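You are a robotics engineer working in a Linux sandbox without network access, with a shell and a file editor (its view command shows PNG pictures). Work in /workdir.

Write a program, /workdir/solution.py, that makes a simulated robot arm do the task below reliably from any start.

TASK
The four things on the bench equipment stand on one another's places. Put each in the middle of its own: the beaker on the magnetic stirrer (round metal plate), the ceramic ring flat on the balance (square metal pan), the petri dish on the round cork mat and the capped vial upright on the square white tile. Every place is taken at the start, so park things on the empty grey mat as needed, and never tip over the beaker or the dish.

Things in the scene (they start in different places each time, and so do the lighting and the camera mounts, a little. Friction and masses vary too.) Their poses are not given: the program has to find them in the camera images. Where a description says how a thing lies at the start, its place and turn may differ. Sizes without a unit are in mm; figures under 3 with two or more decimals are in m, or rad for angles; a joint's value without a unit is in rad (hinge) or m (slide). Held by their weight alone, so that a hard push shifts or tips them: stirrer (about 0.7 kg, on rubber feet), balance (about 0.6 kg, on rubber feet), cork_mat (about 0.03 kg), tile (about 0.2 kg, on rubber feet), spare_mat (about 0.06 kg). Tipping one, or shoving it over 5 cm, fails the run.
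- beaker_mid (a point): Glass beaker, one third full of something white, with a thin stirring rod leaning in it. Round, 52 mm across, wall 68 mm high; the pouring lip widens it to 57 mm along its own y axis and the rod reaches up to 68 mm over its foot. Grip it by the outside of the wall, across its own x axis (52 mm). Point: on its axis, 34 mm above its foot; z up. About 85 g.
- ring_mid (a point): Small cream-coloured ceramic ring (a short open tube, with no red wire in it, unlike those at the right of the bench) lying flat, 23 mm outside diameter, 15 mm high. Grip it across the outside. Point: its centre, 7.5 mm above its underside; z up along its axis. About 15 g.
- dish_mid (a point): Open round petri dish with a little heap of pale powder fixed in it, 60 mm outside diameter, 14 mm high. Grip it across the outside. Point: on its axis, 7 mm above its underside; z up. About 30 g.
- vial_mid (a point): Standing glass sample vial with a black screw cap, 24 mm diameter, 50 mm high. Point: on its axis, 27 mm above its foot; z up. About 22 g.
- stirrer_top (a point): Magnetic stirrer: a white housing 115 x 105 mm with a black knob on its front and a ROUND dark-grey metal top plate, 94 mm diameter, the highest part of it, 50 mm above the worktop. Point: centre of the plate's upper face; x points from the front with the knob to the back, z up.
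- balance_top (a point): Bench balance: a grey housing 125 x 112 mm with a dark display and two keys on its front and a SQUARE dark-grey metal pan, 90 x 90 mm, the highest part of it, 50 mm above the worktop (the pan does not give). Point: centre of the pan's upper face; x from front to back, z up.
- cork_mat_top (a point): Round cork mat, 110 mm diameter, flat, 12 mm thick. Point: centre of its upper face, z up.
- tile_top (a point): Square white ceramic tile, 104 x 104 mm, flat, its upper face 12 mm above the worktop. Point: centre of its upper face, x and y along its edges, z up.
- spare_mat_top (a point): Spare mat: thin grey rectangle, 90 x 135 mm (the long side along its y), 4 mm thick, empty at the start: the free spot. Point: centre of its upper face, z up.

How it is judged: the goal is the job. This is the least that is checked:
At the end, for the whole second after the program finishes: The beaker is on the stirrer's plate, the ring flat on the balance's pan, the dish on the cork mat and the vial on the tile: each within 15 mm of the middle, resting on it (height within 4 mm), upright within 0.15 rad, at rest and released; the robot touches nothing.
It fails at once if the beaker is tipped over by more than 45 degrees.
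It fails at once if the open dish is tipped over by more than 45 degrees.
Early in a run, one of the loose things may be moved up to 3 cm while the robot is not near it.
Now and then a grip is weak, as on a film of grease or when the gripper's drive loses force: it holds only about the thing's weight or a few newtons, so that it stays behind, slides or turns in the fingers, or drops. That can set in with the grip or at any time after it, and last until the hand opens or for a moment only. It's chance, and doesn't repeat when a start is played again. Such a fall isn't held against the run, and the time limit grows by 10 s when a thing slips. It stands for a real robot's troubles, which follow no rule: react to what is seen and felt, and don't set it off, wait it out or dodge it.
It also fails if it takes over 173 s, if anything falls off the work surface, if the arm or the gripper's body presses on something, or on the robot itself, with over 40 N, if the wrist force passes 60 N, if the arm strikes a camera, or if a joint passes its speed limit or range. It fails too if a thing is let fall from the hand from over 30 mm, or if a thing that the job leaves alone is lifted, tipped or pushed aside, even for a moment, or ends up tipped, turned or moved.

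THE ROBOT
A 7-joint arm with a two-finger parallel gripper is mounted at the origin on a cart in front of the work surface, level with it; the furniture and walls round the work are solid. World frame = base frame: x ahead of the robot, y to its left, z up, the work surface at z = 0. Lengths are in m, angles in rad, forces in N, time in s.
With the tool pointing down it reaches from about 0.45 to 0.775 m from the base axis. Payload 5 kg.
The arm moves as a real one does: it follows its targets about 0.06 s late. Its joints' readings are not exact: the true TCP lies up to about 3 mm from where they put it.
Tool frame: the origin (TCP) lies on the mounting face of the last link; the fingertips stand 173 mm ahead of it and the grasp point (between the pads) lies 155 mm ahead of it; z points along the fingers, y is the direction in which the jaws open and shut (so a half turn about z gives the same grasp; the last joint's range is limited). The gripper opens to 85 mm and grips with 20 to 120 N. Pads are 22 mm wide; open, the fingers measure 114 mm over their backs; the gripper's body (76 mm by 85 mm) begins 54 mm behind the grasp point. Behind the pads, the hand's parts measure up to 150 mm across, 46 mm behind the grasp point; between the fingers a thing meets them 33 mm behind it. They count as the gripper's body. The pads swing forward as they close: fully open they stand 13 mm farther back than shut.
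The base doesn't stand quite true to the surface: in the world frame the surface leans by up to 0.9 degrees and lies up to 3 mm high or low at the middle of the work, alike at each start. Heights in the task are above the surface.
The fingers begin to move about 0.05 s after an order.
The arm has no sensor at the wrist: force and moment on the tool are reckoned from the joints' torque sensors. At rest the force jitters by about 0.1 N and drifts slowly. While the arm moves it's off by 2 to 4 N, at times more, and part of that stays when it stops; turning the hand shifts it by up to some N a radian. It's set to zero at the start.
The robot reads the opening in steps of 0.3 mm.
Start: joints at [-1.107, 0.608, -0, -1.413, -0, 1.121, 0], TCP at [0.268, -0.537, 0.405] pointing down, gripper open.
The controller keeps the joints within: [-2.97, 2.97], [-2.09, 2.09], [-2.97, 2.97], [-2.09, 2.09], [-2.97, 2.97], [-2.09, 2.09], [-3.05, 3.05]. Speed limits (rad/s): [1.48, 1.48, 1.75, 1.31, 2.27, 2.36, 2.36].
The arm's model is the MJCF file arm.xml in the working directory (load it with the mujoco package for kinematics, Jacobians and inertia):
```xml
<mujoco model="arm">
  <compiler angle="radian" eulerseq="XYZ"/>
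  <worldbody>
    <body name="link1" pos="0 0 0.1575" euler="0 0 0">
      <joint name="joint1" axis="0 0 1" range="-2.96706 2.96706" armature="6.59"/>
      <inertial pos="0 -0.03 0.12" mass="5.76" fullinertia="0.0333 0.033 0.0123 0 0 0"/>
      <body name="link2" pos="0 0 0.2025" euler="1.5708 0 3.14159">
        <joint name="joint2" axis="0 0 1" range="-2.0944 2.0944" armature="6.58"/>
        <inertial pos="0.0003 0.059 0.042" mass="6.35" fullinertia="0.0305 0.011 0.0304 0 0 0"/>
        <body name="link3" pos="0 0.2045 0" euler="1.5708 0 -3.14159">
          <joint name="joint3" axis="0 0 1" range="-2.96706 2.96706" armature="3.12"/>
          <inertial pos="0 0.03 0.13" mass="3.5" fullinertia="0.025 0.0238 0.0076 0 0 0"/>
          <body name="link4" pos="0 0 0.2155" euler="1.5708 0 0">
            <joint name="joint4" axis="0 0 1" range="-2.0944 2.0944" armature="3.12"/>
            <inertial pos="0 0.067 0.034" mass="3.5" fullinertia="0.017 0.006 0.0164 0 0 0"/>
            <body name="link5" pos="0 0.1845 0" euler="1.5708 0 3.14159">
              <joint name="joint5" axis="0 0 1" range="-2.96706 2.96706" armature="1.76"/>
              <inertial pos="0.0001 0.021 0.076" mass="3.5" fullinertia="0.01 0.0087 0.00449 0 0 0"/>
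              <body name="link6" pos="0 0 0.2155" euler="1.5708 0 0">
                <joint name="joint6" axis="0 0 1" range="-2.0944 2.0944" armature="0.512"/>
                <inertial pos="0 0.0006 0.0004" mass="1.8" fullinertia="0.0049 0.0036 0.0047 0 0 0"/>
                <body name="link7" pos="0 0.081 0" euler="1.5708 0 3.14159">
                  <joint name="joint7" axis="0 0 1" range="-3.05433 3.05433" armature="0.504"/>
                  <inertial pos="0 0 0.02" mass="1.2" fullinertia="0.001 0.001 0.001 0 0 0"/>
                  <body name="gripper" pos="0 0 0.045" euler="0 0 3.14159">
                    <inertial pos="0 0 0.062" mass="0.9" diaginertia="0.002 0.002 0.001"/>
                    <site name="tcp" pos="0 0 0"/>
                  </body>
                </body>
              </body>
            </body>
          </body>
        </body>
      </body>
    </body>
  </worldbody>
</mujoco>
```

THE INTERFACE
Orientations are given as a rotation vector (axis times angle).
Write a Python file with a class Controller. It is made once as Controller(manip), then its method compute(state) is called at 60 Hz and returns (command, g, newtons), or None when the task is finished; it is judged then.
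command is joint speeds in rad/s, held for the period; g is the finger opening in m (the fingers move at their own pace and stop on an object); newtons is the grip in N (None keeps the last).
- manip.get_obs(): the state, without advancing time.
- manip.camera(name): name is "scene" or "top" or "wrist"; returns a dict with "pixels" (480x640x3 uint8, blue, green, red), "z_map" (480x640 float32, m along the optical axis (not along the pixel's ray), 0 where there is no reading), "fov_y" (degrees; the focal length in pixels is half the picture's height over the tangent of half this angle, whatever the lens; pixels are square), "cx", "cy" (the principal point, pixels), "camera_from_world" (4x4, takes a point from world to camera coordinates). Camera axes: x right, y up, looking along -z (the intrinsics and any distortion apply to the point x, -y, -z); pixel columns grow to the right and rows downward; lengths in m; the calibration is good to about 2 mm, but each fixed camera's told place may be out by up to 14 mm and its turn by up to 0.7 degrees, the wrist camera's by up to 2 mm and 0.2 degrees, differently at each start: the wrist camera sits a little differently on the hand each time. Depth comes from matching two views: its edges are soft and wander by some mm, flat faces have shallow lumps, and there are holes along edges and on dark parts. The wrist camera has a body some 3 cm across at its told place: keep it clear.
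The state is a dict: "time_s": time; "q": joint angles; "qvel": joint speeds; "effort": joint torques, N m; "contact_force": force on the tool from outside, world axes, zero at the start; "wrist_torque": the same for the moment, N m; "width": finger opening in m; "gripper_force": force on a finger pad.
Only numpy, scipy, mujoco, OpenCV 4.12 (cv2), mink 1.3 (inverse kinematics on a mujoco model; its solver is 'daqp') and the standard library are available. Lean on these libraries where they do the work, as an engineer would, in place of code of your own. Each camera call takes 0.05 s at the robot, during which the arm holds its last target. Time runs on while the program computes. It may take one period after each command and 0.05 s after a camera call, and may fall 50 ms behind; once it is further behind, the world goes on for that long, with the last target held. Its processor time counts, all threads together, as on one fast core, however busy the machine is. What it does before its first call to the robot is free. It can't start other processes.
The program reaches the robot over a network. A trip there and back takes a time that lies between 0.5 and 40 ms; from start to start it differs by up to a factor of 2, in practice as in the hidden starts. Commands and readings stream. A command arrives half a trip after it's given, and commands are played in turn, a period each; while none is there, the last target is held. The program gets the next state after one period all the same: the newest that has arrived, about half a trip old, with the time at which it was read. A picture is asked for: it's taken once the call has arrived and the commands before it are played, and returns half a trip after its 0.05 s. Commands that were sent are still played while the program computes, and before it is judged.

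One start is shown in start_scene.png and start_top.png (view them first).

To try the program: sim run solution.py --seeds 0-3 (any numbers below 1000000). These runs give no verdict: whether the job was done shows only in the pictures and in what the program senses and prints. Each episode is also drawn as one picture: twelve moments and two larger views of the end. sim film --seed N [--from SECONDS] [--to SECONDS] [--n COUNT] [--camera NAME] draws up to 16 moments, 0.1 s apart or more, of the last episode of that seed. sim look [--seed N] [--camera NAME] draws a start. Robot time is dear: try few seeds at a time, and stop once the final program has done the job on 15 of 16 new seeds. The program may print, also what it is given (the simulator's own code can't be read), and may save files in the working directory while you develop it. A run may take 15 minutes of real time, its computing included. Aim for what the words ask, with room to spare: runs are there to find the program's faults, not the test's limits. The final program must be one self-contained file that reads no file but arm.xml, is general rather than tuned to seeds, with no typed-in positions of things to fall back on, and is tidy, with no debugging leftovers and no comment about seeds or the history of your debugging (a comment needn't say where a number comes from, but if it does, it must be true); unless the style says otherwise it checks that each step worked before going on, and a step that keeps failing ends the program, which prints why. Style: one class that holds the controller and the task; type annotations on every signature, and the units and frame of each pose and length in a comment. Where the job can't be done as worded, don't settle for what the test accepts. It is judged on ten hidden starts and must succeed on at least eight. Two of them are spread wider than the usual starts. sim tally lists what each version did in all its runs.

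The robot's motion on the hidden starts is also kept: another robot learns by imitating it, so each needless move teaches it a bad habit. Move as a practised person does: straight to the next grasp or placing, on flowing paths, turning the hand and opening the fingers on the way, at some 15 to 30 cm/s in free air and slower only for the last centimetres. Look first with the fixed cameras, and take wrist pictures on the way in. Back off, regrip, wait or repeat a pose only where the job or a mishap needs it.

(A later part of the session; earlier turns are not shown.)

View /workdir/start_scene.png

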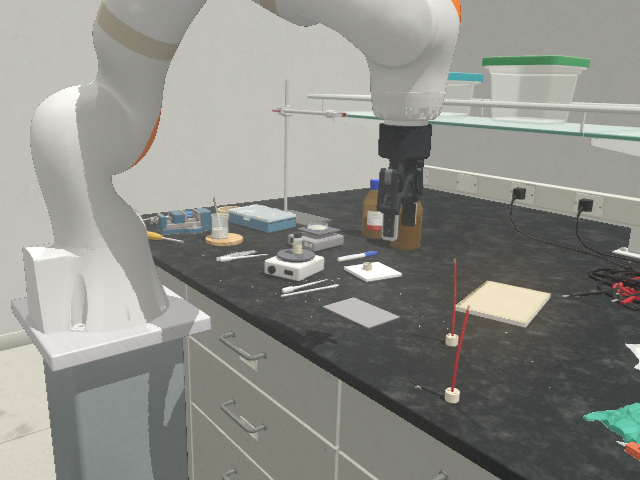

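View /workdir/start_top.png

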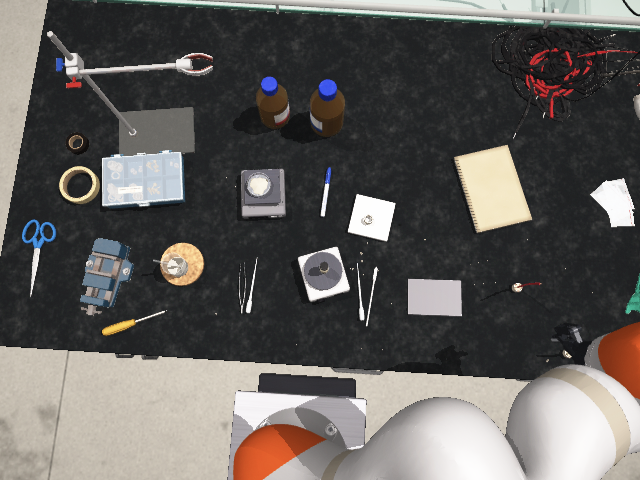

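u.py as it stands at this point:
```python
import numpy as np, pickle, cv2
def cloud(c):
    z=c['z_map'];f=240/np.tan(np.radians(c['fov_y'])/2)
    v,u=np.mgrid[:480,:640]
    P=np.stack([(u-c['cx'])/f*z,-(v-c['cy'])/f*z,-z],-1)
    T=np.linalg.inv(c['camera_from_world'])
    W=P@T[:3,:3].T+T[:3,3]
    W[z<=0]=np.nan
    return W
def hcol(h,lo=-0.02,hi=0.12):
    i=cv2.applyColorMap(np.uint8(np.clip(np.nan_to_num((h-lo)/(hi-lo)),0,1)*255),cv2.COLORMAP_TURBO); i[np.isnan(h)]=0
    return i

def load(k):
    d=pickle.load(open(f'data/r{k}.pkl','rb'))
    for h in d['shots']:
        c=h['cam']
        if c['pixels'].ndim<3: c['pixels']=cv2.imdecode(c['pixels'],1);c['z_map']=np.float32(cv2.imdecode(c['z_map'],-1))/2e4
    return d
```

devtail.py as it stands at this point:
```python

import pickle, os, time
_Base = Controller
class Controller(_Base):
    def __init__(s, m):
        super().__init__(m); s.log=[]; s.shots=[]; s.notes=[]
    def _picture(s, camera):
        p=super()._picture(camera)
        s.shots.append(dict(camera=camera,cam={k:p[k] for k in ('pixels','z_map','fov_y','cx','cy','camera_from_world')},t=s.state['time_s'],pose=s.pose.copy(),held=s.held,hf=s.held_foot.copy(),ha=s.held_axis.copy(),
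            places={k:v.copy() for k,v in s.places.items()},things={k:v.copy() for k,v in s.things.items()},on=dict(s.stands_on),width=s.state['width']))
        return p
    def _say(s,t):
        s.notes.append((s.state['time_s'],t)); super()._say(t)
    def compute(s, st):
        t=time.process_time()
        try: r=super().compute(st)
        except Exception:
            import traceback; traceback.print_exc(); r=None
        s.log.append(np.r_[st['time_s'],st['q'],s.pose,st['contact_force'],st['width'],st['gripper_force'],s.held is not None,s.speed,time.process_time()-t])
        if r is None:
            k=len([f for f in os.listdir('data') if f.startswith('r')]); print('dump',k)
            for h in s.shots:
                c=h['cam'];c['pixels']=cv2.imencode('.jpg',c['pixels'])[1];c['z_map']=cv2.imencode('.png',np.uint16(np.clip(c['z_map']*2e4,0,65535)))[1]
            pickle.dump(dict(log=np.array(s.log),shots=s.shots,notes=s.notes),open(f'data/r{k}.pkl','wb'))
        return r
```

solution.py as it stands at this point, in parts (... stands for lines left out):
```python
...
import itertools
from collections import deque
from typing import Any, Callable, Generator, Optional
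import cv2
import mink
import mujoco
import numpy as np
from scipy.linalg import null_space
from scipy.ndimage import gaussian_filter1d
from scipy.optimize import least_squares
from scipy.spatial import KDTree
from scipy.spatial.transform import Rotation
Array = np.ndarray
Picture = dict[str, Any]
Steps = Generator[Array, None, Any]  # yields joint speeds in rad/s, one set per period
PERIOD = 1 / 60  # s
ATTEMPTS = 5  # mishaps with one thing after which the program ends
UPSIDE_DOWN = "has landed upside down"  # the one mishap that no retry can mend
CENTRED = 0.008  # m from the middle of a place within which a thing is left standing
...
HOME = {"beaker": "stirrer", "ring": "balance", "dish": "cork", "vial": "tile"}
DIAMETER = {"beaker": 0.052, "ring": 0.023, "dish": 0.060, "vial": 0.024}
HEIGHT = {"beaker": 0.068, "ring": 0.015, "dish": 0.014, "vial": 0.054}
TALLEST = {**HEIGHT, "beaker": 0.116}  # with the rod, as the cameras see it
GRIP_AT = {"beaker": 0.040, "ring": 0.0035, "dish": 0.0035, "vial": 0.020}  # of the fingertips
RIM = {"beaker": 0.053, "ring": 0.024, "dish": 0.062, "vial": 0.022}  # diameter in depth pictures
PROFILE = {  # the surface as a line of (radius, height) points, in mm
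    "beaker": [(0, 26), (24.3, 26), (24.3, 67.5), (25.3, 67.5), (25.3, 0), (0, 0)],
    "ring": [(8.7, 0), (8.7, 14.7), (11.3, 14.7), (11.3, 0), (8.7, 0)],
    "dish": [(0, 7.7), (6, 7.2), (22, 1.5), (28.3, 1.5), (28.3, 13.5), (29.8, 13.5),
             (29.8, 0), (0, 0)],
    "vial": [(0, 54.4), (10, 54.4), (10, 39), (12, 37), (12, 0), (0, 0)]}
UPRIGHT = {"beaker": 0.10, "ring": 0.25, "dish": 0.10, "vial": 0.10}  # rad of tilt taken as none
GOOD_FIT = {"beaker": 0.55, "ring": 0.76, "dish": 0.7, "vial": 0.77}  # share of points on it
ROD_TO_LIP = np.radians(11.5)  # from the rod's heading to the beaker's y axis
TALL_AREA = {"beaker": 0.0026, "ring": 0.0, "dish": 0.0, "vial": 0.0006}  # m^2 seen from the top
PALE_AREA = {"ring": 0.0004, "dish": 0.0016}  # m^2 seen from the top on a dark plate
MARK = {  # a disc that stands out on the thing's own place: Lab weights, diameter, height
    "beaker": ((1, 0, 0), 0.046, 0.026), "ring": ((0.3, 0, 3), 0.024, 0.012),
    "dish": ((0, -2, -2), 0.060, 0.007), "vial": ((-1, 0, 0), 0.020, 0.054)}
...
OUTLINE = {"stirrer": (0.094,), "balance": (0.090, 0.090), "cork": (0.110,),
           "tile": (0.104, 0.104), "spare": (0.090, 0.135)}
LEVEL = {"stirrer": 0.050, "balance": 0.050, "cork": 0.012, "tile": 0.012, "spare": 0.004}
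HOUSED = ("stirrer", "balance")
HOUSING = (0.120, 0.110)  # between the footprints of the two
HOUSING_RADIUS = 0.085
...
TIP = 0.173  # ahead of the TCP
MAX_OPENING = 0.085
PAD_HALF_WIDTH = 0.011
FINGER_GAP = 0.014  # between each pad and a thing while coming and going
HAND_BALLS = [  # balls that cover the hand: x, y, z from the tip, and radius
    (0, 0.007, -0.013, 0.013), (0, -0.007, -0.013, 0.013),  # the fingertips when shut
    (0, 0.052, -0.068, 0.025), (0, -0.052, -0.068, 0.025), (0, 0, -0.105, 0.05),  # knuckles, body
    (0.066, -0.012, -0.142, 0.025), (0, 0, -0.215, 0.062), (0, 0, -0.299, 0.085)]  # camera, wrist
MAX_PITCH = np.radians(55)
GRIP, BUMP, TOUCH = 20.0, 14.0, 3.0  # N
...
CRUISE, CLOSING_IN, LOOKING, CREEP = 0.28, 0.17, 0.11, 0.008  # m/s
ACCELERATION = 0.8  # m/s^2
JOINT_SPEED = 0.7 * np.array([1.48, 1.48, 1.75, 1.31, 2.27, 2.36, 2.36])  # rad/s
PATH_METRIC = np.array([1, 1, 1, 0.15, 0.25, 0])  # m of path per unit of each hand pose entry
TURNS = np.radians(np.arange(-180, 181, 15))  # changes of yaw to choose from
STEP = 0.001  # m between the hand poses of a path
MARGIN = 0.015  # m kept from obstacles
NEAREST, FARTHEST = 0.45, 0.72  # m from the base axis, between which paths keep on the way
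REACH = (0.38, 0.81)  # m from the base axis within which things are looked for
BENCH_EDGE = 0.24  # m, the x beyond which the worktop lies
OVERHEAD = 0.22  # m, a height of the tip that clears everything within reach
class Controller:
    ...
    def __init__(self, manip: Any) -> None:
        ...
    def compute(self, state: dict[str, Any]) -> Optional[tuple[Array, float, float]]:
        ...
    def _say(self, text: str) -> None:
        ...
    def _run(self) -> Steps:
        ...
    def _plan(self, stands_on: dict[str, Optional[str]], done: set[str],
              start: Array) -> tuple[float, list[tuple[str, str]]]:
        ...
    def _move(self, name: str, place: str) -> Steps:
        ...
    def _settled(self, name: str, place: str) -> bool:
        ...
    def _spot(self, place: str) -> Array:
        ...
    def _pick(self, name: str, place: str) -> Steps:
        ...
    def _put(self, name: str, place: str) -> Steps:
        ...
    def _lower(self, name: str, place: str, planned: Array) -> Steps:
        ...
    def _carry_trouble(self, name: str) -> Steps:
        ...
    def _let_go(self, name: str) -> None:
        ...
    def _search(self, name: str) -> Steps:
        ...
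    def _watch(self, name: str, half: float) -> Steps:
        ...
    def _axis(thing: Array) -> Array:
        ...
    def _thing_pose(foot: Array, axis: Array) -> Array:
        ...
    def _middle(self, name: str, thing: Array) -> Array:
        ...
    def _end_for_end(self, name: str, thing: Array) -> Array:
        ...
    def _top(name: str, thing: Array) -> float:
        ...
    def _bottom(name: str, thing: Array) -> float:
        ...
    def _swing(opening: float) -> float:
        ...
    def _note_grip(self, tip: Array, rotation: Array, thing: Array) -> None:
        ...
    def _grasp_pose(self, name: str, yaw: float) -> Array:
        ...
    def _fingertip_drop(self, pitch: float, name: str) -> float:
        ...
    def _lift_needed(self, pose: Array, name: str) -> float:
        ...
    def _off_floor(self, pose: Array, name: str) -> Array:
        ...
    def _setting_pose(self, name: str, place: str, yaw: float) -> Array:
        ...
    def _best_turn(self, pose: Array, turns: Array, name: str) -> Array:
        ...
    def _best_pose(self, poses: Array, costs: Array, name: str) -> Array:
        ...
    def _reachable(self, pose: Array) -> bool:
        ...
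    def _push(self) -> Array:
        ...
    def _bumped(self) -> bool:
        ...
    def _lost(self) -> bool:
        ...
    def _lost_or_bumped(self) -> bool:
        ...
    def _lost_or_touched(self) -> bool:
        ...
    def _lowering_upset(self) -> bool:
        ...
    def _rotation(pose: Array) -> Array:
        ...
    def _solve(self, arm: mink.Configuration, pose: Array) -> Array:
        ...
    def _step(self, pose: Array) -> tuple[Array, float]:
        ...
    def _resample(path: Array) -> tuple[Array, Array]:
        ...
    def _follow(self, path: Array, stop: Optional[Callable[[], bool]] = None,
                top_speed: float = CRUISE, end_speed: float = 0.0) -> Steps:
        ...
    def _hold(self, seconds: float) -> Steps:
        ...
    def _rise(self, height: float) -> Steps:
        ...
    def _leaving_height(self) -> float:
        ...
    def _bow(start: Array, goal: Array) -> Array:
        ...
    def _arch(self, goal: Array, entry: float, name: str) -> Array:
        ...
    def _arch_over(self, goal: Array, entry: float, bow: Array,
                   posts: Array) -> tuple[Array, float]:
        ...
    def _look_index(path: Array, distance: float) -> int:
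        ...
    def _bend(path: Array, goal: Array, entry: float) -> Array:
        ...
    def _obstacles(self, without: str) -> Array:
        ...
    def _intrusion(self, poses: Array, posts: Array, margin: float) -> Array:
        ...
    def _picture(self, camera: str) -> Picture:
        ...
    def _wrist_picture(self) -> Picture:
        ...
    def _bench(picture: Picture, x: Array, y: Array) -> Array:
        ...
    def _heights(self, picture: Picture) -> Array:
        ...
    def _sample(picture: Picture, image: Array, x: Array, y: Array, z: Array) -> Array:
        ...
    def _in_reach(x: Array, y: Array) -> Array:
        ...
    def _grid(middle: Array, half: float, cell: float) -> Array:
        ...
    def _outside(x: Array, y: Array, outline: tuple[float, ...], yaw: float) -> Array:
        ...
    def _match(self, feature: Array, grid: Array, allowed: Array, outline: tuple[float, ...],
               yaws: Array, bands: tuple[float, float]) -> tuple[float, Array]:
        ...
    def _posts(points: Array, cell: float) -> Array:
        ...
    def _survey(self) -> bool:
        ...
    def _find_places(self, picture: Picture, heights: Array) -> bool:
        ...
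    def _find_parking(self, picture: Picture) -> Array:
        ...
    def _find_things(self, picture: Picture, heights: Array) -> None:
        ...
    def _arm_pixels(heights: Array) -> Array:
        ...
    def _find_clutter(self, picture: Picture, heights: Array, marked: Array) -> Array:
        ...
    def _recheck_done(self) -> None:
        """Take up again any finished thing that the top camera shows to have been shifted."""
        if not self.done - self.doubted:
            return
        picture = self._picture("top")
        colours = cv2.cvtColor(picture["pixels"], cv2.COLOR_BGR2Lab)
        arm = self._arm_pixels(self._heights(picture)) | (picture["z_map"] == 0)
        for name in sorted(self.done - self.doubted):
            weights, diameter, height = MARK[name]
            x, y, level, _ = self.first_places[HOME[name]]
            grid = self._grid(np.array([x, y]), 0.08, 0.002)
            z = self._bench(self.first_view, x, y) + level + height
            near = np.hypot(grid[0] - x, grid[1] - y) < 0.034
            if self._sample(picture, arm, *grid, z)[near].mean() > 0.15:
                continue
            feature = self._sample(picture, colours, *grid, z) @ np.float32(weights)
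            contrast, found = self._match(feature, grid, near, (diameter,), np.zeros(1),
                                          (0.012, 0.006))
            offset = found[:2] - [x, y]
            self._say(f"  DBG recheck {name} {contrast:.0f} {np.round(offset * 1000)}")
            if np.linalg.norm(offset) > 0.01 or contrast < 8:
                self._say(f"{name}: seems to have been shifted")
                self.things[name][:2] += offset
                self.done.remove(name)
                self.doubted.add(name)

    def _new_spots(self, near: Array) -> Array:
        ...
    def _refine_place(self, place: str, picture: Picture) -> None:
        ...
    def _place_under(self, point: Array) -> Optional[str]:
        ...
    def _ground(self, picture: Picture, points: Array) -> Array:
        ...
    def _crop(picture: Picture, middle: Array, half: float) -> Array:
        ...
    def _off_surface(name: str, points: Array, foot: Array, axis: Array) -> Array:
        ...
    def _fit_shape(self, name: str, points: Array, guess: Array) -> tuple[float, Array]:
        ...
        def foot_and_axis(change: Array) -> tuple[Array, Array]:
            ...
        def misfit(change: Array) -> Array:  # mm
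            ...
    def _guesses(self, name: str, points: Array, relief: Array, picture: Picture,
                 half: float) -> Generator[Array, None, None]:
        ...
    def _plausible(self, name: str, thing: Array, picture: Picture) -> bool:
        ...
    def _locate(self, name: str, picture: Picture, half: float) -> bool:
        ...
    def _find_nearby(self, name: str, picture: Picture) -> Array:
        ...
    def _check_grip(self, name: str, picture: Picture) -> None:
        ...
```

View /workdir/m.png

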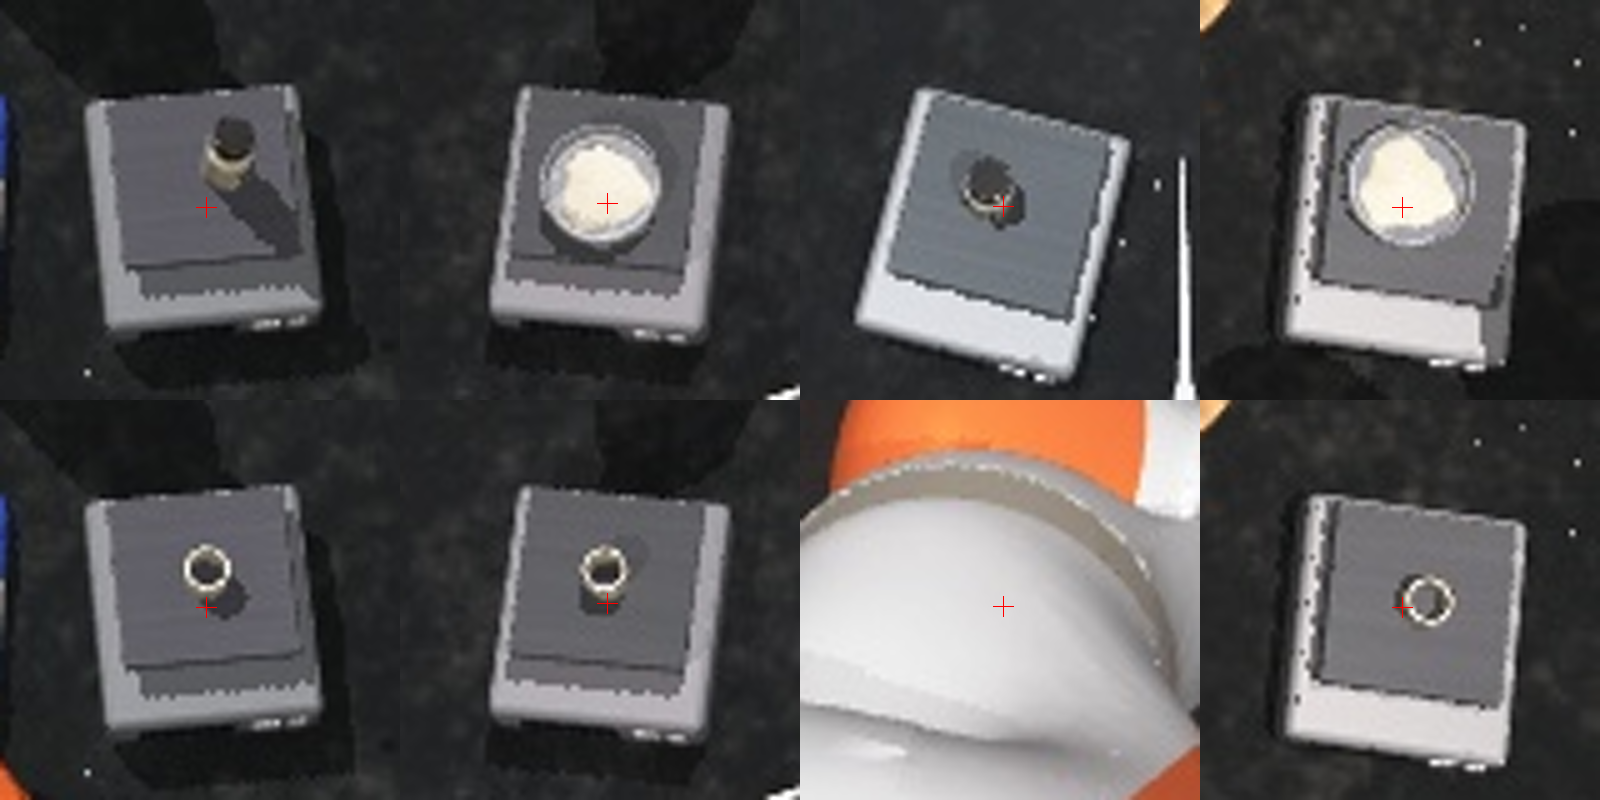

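```bash
cd /workdir && cat > b2.py <<'E'
from u import *
import solution as S
np.set_printoptions(precision=1,suppress=True,linewidth=200)
class M:
    def camera(s,n): return s.c
for k in range(5,25):
    d=load(k);m=M();c=S.Controller(m);sh=d['shots']
    tops=[j for j,s in enumerate(sh) if s['camera']=='top']
    if len(tops)<2 or sh[0]['camera']!='wrist':continue
    m.c=sh[1]['cam'];first=c._picture('top');fp=sh[2]['places']
    out={}
    for j in tops[1:]:
        s=sh[j];m.c=s['cam'];p=c._picture('top');col=cv2.cvtColor(p['pixels'],cv2.COLOR_BGR2Lab)
        arm=c._arm_pixels(c._heights(p))|(p['z_map']==0)
        diffs=np.array([s['places'][q][:2]-fp[q][:2] for q in fp]);med=np.median(diffs,axis=0)
        for n,h in S.HOME.items():
            if s['on'][n]!=h or np.linalg.norm(s['things'][n][:2]-s['places'][h][:2])>.005: continue
            w,di,he=S.MARK[n];x,y=s['places'][h][:2]-med;g=c._grid(np.array([x,y]),.08,.002);z=c._bench(first,x,y)+S.LEVEL[h]+he
            near=np.hypot(g[0]-x,g[1]-y)<.034
            if c._sample(p,arm,*g,z)[near].mean()>.15: continue
            co,f=c._match(c._sample(p,col,*g,z)@np.float32(w),g,near,(di,),np.zeros(1),(.012,.006))
            out.setdefault(n,[]).append((round(1000*np.linalg.norm(f[:2]-[x,y])),round(1000*np.linalg.norm(f[:2]-fp[h][:2]))))
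    print(k,out)
E
python b2.py
```

```text
5 {'vial': [(0, 0), (0, 0), (4, 0), (3, 2)], 'ring': [(4, 5), (2, 6)], 'dish': [(3, 1)]}
7 {'ring': [(4, 4), (4, 4), (6, 3), (6, 3)], 'dish': [(8, 5)], 'vial': [(4, 4)]}
8 {'beaker': [(2, 2), (2, 2), (2, 2)], 'ring': [(0, 6)]}
9 {'ring': [(4, 5), (4, 5), (6, 7)], 'vial': [(3, 3), (3, 3), (3, 3)], 'beaker': [(2, 5)]}
10 {'ring': [(3, 8), (2, 8), (3, 8)], 'dish': [(0, 1), (4, 0)], 'beaker': [(0, 2)]}
11 {'ring': [(4, 7), (6, 8), (6, 7)], 'vial': [(4, 2), (4, 1)], 'beaker': [(0, 0)]}
12 {'ring': [(7, 8), (2, 7), (2, 7)], 'dish': [(3, 3)], 'vial': [(2, 4)]}
13 {'dish': [(7, 5), (6, 4), (4, 4), (4, 4)], 'beaker': [(32, 35), (4, 4)], 'vial': [(2, 5)]}
14 {'vial': [(0, 1), (2, 2)], 'beaker': [(2, 4)], 'ring': [(2, 8)]}
15 {'beaker': [(3, 2), (4, 3), (4, 2), (4, 2)], 'vial': [(0, 1), (0, 0)], 'dish': [(4, 1)]}
16 {'beaker': [(4, 2), (6, 3), (4, 1)], 'dish': [(2, 3), (3, 2), (3, 2), (3, 2), (3, 2)]}
17 {'ring': [(3, 7), (4, 7), (3, 5)], 'vial': [(4, 2), (6, 3)], 'dish': [(3, 2)]}
18 {'vial': [(2, 1), (0, 1), (0, 2)], 'beaker': [(3, 3), (2, 2)]}
19 {'ring': [(4, 7), (4, 7), (4, 7)], 'dish': [(0, 2), (3, 2), (3, 2)], 'beaker': [(3, 2)]}
20 {'beaker': [(6, 3), (4, 2), (4, 3), (4, 3)], 'dish': [(0, 0), (0, 1)], 'vial': [(0, 2)]}
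21 {'ring': [(0, 16), (0, 16)], 'vial': [(2, 2), (4, 4), (6, 4)], 'beaker': [(6, 6)]}
22 {'ring': [(34, 41), (4, 9)], 'dish': [(4, 1), (6, 1)]}
23 {'dish': [(3, 3), (3, 4), (3, 4), (0, 2), (0, 3)], 'ring': [(2, 15), (2, 13)], 'beaker': [(4, 2)]}
24 {'ring': [(4, 5), (6, 5), (6, 5)], 'vial': [(3, 2), (4, 3)], 'beaker': [(0, 1)]}
```

```bash
cd /workdir && python - <<'E'
s=open('solution.py').read()
s=s.replace('''        for name in sorted(self.done - self.doubted):
            weights, diameter, height = MARK[name]
            x, y, level, _ = self.first_places[HOME[name]]
            grid = self._grid(np.array([x, y]), 0.08, 0.002)
            z = self._bench(self.first_view, x, y) + level + height
''','''        top_error = np.median([self.first_places[place][:2] - self.places[place][:2]
                               for place in self.places], axis=0)
        for name in sorted(self.done - self.doubted):
            weights, diameter, height = MARK[name]
            x, y = self.places[HOME[name]][:2] + top_error
            grid = self._grid(np.array([x, y]), 0.08, 0.002)
            z = self._bench(self.first_view, x, y) + LEVEL[HOME[name]] + height
''')
s=s.replace("if np.linalg.norm(offset) > 0.01 or contrast < 8:","if np.linalg.norm(offset) > 0.011 or contrast < 8:")
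open('solution.py','w').write(s)
from u import *
for k in (13,22):
    print(k,[(round(t,1),n) for t,n in load(k)['notes'] if 'recheck' in n or 'DBG' not in n])
E
cp solution.py dbg.py
sed -i '/self._say(f"  DBG/d' solution.py; grep -n DBG solution.py; awk 'length>100' solution.py; python -m pyflakes solution.py 2>&1 | head; for n in $(grep -oE '^[A-Z_]+(, [A-Z_]+)* =' solution.py | tr -d ',='); do c=$(grep -cw $n solution.py); [ $c -lt 2 ] && echo unused $n; done; for n in $(grep -oE 'def _[a-z_]+' solution.py | cut -c5-); do c=$(grep -cw $n solution.py); [ $c -lt 2 ] && echo unused $n; done; wc -l solution.py
```

```text
13 [(0.0, 'beaker to spare'), (0.0, 'INJECT shift'), (5.5, 'dish to cork'), (5.5, 'INJECT shift'), (12.5, 'beaker to stirrer'), (17.8, '  DBG recheck dish 45 [-2.  2.]'), (17.8, 'ring to spare'), (17.8, 'INJECT shift'), (22.9, '  DBG recheck beaker 64 [2. 4.]'), (22.9, '  DBG recheck dish 46 [-2.  2.]'), (22.9, 'vial to tile'), (22.9, 'INJECT shift'), (27.3, '  DBG recheck dish 45 [-2.  2.]'), (27.3, 'ring to balance'), (31.6, '  DBG recheck beaker 67 [0. 4.]'), (31.6, '  DBG recheck dish 46 [-2.  2.]'), (31.6, '  DBG recheck vial 123 [-4.  0.]'), (32.1, 'all four things stand on their own places')]
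22 [(0.0, 'beaker to spare'), (5.1, 'dish to cork'), (9.7, 'ring to balance'), (17.2, 'vial to tile'), (22.6, '  DBG recheck dish 48 [0. 0.]'), (22.6, '  DBG recheck ring 15 [ 8. -4.]'), (22.6, 'beaker to stirrer'), (27.9, '  DBG recheck dish 51 [0. 0.]'), (27.9, '  DBG recheck ring 15 [ 8. -4.]'), (28.7, 'all four things stand on their own places')]
unused __init__
1207 solution.py
```

```bash
cd /workdir && sed -i 's/for place in self.places\], axis=0)/for place in self.measured or self.places], axis=0)/' solution.py dbg.py && sed -n 932,962p solution.py && sim --help 2>&1 | head -30; time sim run solution.py --seeds 100-103
```

```text
        return self._posts(points[keep], 0.02)

    def _recheck_done(self) -> None:
        """Take up again any finished thing that the top camera shows to have been shifted."""
        if not self.done - self.doubted:
            return
        picture = self._picture("top")
        colours = cv2.cvtColor(picture["pixels"], cv2.COLOR_BGR2Lab)
        arm = self._arm_pixels(self._heights(picture)) | (picture["z_map"] == 0)
        top_error = np.median([self.first_places[place][:2] - self.places[place][:2]
                               for place in self.measured or self.places], axis=0)
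        for name in sorted(self.done - self.doubted):
            weights, diameter, height = MARK[name]
            x, y = self.places[HOME[name]][:2] + top_error
            grid = self._grid(np.array([x, y]), 0.08, 0.002)
            z = self._bench(self.first_view, x, y) + LEVEL[HOME[name]] + height
            near = np.hypot(grid[0] - x, grid[1] - y) < 0.034
            if self._sample(picture, arm, *grid, z)[near].mean() > 0.15:
                continue
            feature = self._sample(picture, colours, *grid, z) @ np.float32(weights)
            contrast, found = self._match(feature, grid, near, (diameter,), np.zeros(1),
                                          (0.012, 0.006))
            offset = found[:2] - [x, y]
            if np.linalg.norm(offset) > 0.011 or contrast < 8:
                self._say(f"{name}: seems to have been shifted")
                self.things[name][:2] += offset
                self.done.remove(name)
                self.doubted.add(name)

    def _new_spots(self, near: Array) -> Array:
        """The xy of pale spots that were bare worktop at the start, nearest to xy `near` first."""
usage: sim [-h] {run,look,film,tally} ...

positional arguments:
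  {run,look,film,tally}

options:
  -h, --help            show this help message and exit
seed 100: ran (28.38 s, 0.28 s of it while the program computed)
  peaks (forces smoothed over 0.04 s; joint_speed as a share of its limit): {'wrist_N': 12.66, 'joint_speed': 0.7}
  printed:
      0.00 s  dish to spare
      6.42 s  ring to balance
     11.62 s  vial to tile
     15.88 s  beaker to stirrer
     20.93 s  dish to cork
     27.08 s  all four things stand on their own places
seed 101: ran (31.21 s, 0.26 s of it while the program computed)
  peaks (forces smoothed over 0.04 s; joint_speed as a share of its limit): {'wrist_N': 12.36, 'joint_speed': 0.59}
  printed:
      0.00 s  dish to spare
      5.58 s  beaker to stirrer
     11.22 s  dish to cork
     16.43 s  ring to spare
     20.41 s  vial to tile
     25.23 s  ring to balance
     29.91 s  all four things stand on their own places
seed 102: ran (29.03 s, 0.27 s of it while the program computed)
  peaks (forces smoothed over 0.04 s; joint_speed as a share of its limit): {'wrist_N': 15.64, 'joint_speed': 0.59}
  printed:
      0.00 s  dish to spare
      4.89 s  beaker to stirrer
     12.12 s  vial to tile
     17.40 s  beaker: seems to have been shifted
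     17.40 s  ring to balance
     21.78 s  beaker to stirrer
     23.06 s  dish to cork
     27.73 s  all four things stand on their own places
seed 103: ran (35.91 s, 0.27 s of it while the program computed)
  peaks (forces smoothed over 0.04 s; joint_speed as a share of its limit): {'wrist_N': 9.85, 'joint_speed': 0.69}
  printed:
      0.00 s  dish to spare
      5.24 s  ring to balance
      9.39 s  dish to cork
     13.87 s  beaker to spare
     20.64 s  vial to tile
     26.64 s  beaker to stirrer
     34.61 s  all four things stand on their own places
seed 100 drawn, picture: /workdir/pics/film_71_100.png
seed 101 drawn, picture: /workdir/pics/film_71_101.png
seed 102 drawn, picture: /workdir/pics/film_71_102.png
seed 103 drawn, picture: /workdir/pics/film_71_103.png
4 run

real	1m37.295s
user	0m0.026s
sys	0m0.004s
```

View /workdir/pics/film_71_102.png

```bash
cd /workdir && sim film --seed 102 --from 16.6 --to 18.1 --n 4 --camera top
```

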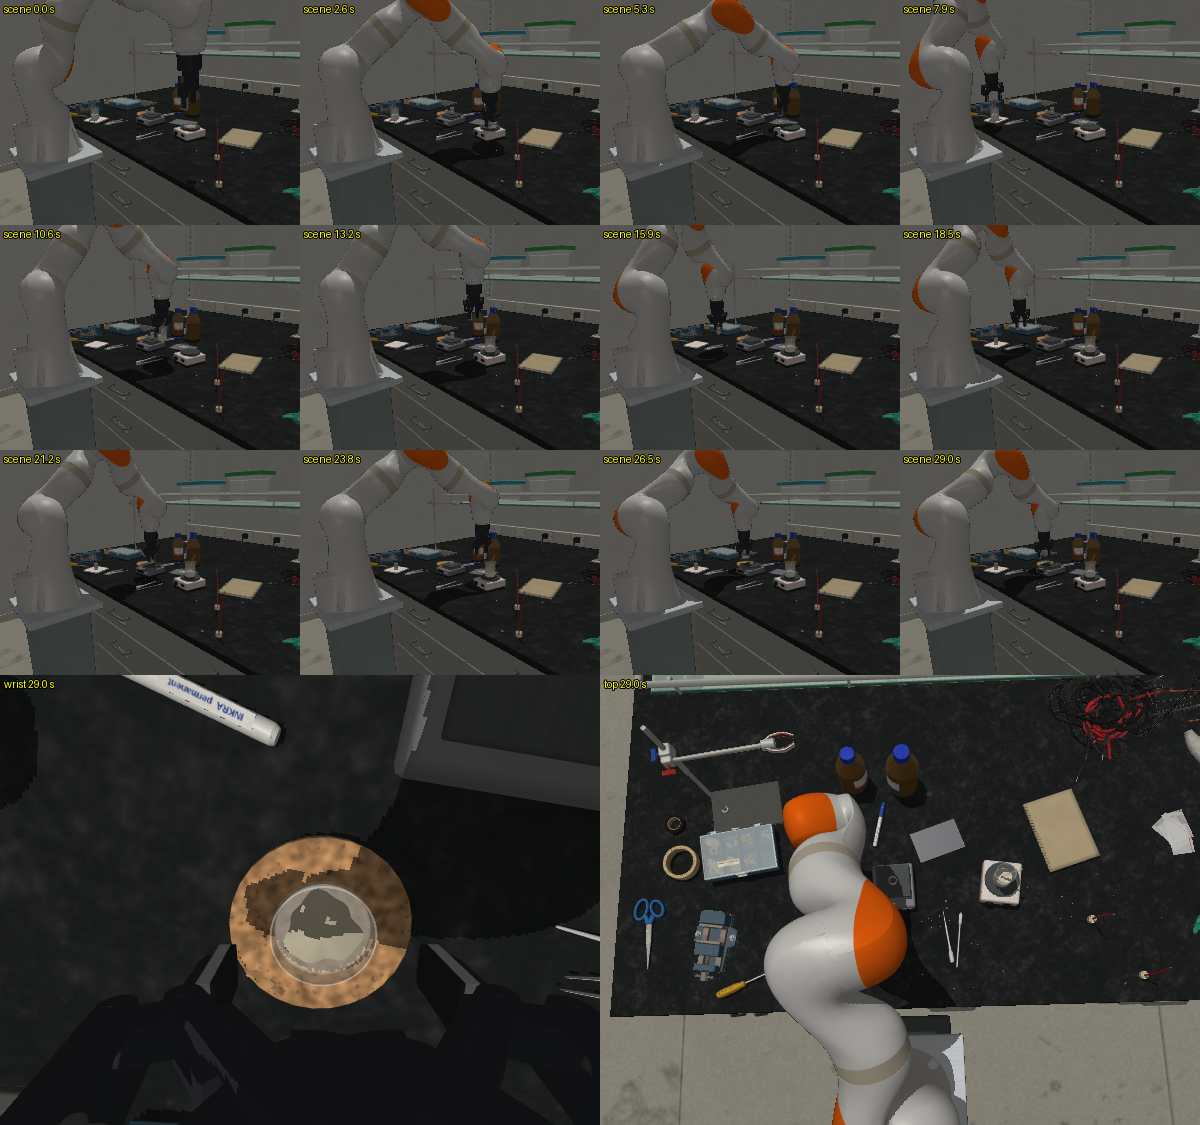

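```text
picture: /workdir/pics/part_3_102.png
```

View /workdir/pics/part_3_102.png

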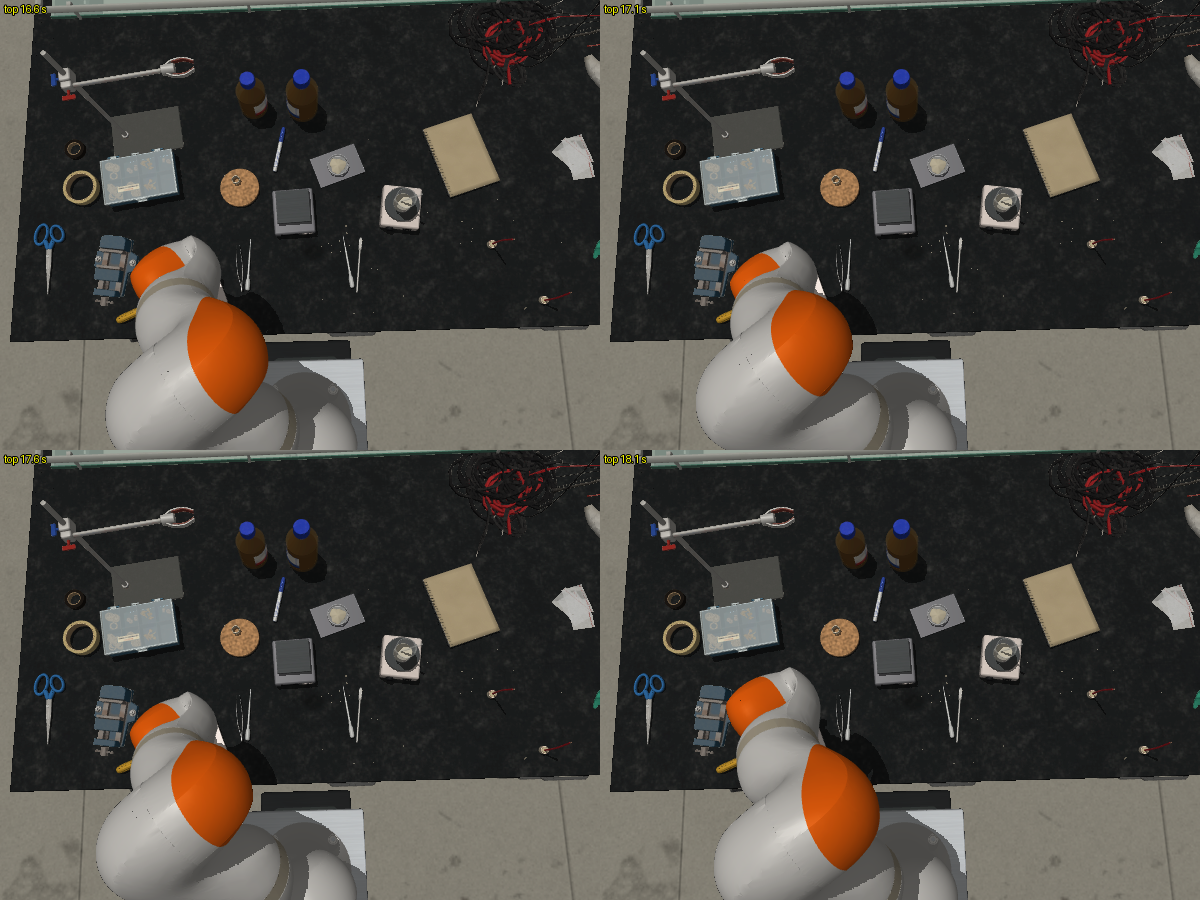

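```bash
cd /workdir && python - <<'E'
for f in ('solution.py','dbg.py'):
    s=open(f).read()
    s=s.replace('''            offset = found[:2] - [x, y]
''','''            # A shadow can bias the top camera's own view of a place's middle, so both must agree.
            offset = min(found[:2] - [[x, y], self.first_places[HOME[name]][:2]],
                         key=np.linalg.norm)
''')
    s=s.replace('''            # A shadow can bias the top camera's own view of a place's middle, so both must agree.
''','''            # Either camera's idea of the place's middle may be some mm out: take the nearer.
''')
    open(f,'w').write(s)
E
sed -n 950,963p solution.py; sim run solution.py --seeds 104-107
```

```bash
cd /workdir && cat > ends.py <<'E'
import sys,glob,cv2,numpy as np
T=[]
for k in sys.argv[1:]:
    f=max(glob.glob(f'pics/film_*_{k}.png'),key=lambda p:int(p.split('_')[1]));im=cv2.imread(f)[675:]
    a=cv2.resize(im[:,:600],(400,300));b=cv2.resize(im[110:370,720:1080],(720,520),interpolation=cv2.INTER_CUBIC)
    t=np.hstack([np.vstack([cv2.resize(a,(280,210)),np.zeros((310,280,3),np.uint8)]),b]);cv2.putText(t,k,(10,300),0,1.5,(0,255,255),2);T.append(t)
cv2.imwrite('m.png',np.vstack([np.hstack(T[i:i+2]) for i in range(0,len(T),2)]))
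E
python ends.py 100 101 102 103; cp m.png m0.png; python ends.py 104 105 106 107
```

View /workdir/m0.png

View /workdir/m.png

```text
                continue
            feature = self._sample(picture, colours, *grid, z) @ np.float32(weights)
            contrast, found = self._match(feature, grid, near, (diameter,), np.zeros(1),
                                          (0.012, 0.006))
            # Either camera's idea of the place's middle may be some mm out: take the nearer.
            offset = min(found[:2] - [[x, y], self.first_places[HOME[name]][:2]],
                         key=np.linalg.norm)
            if np.linalg.norm(offset) > 0.011 or contrast < 8:
                self._say(f"{name}: seems to have been shifted")
                self.things[name][:2] += offset
                self.done.remove(name)
                self.doubted.add(name)

    def _new_spots(self, near: Array) -> Array:
seed 104: ran (28.8 s, 0.3 s of it while the program computed)
  peaks (forces smoothed over 0.04 s; joint_speed as a share of its limit): {'wrist_N': 9.68, 'joint_speed': 0.71}
  printed:
      0.00 s  ring to spare
      4.58 s  vial to tile
     10.39 s  beaker to stirrer
     16.82 s  dish to cork
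     21.49 s  ring to balance
     27.50 s  all four things stand on their own places
seed 105: ran (32.8 s, 0.26 s of it while the program computed)
  peaks (forces smoothed over 0.04 s; joint_speed as a share of its limit): {'wrist_N': 16.5, 'joint_speed': 0.65}
  printed:
      0.00 s  vial to spare
      5.18 s  ring to balance
      9.44 s  vial to tile
     13.67 s  beaker to spare
     19.07 s  dish to cork
     25.13 s  beaker to stirrer
     31.50 s  all four things stand on their own places
seed 106: ran (34.58 s, 0.27 s of it while the program computed)
  peaks (forces smoothed over 0.04 s; joint_speed as a share of its limit): {'wrist_N': 19.6, 'joint_speed': 0.69}
  printed:
      0.00 s  vial to spare
      5.11 s  beaker to stirrer
     11.58 s  vial to tile
     18.02 s  beaker: seems to have been shifted
     18.02 s  beaker to stirrer
     20.68 s  ring to spare
     24.70 s  dish to cork
     28.76 s  ring to balance
     33.28 s  all four things stand on their own places
seed 107: ran (32.32 s, 0.3 s of it while the program computed)
  peaks (forces smoothed over 0.04 s; joint_speed as a share of its limit): {'wrist_N': 17.99, 'joint_speed': 0.71}
  printed:
      0.00 s  dish to spare
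      5.28 s  beaker to stirrer
     12.22 s  dish to cork
     17.42 s  vial to spare
     22.12 s  ring to balance
     26.27 s  vial to tile
     31.02 s  all four things stand on their own places
seed 104 drawn, picture: /workdir/pics/film_75_104.png
seed 105 drawn, picture: /workdir/pics/film_75_105.png
seed 106 drawn, picture: /workdir/pics/film_75_106.png
seed 107 drawn, picture: /workdir/pics/film_75_107.png
4 run
```

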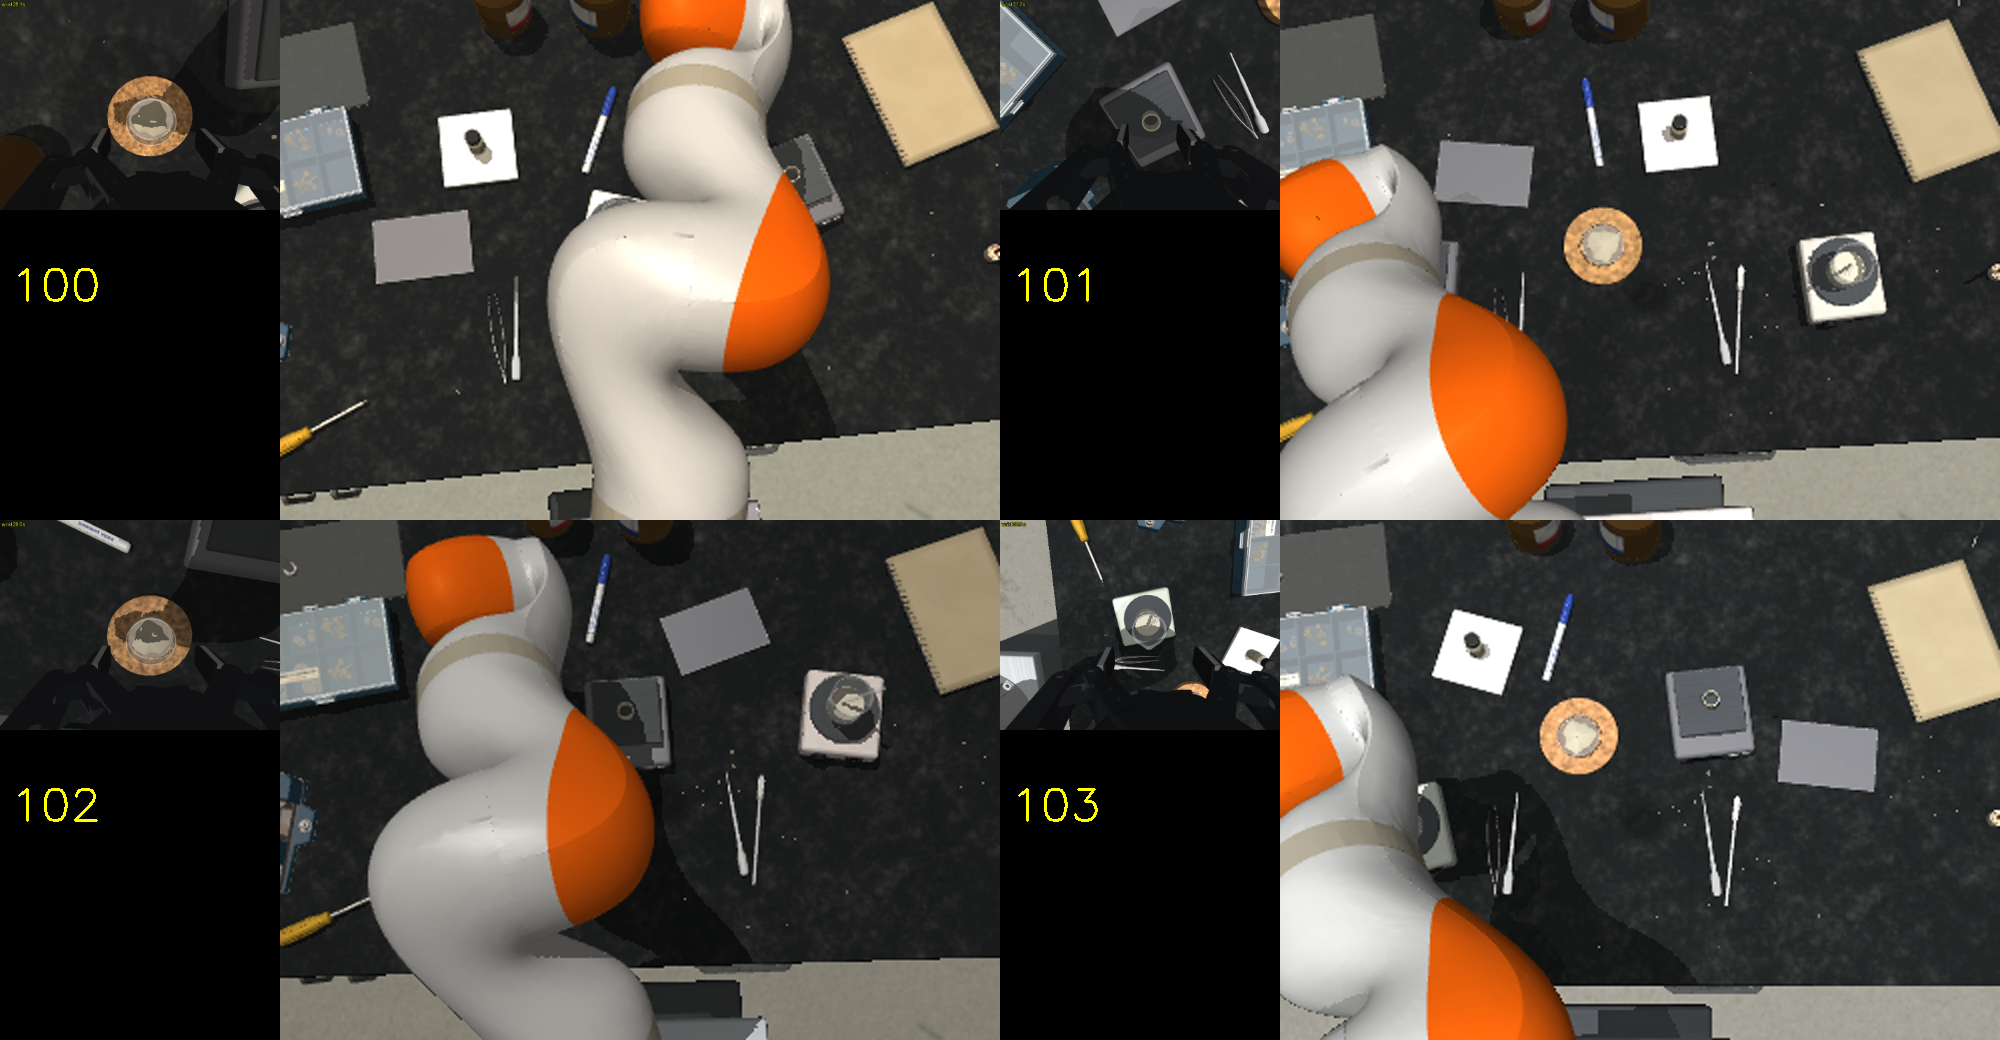

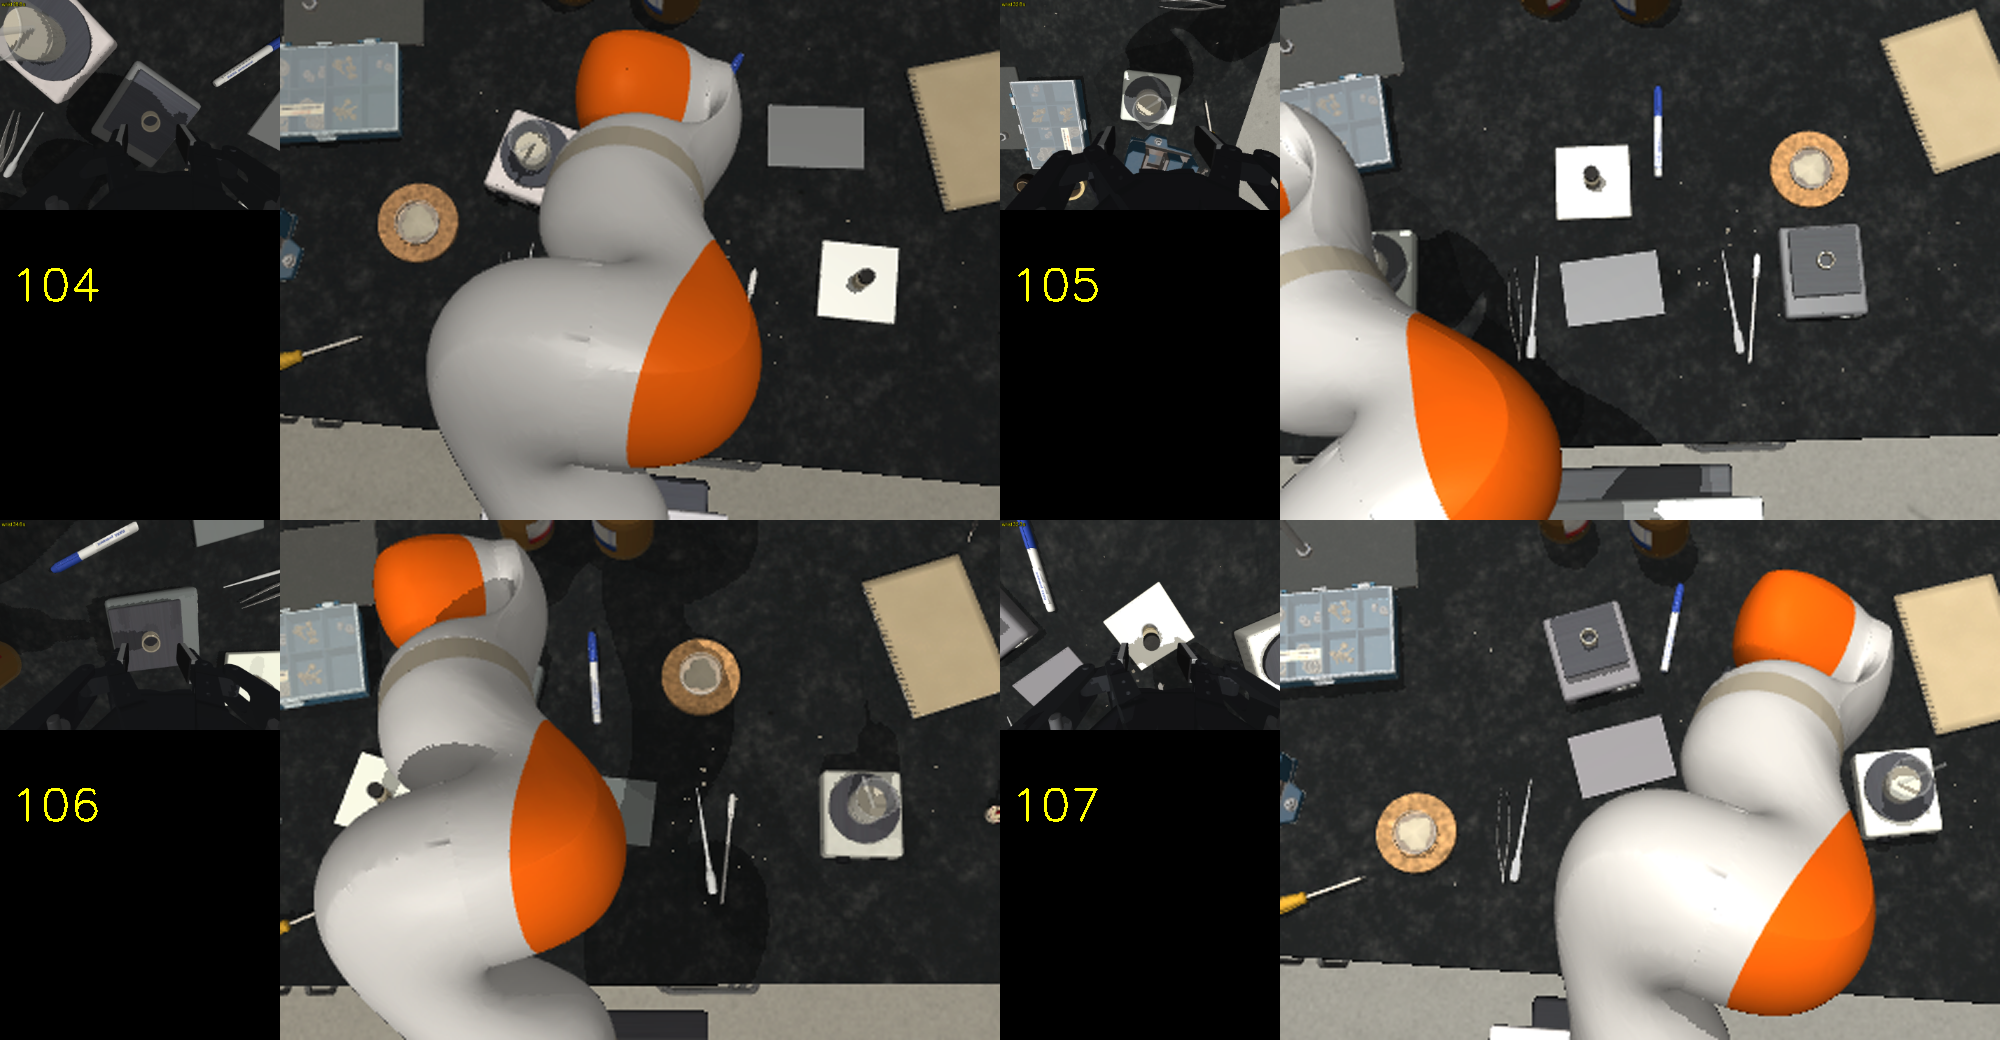

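```bash
cd /workdir && cat dbg.py devtail.py > dev.py && sed -i "s/        if r is None:/        if any('shifted' in n for _,n in s.notes): r=None\n        if r is None:/" dev.py && sim run dev.py --seeds 106 | grep -E "recheck|shifted|dump|seed"
```

```text
seed 106: ran (18.72 s, 0.24 s of it while the program computed)
     17.31 s    DBG recheck beaker 66 [ 22. -24.]
     17.31 s  beaker: seems to have been shifted
    dump 25
seed 106 drawn, picture: /workdir/pics/film_76_106.png
```

```bash
cd /workdir && cat > b3.py <<'E'
from u import *
import solution as S
class M:
    def camera(s,n): return s.c
d=load(25);m=M();c=S.Controller(m);sh=d['shots']
m.c=sh[1]['cam'];first=c._picture('top');fp=sh[2]['places'];m.c=sh[-1]['cam'];p=c._picture('top');print(sh[-1]['camera'])
x,y=fp['stirrer'][:2];g=c._grid(np.array([x,y]),.08,.0004);z=c._bench(first,x,y)+.076
im=np.uint8(c._sample(p,p['pixels'],*g,z));P=c._sample(p,p['points'],*g,z)
off=c._outside(P[...,0]-x,P[...,1]-y,S.OUTLINE['stirrer'],0)>-.008
im2=im.copy();im2[off]=(0,0,255)
for i in (im,im2):cv2.circle(i,(200,200),57,(0,255,0))
cv2.imwrite('m.png',np.hstack([im,im2]))
E
python b3.py
```

View /workdir/m.png

```text
top
```

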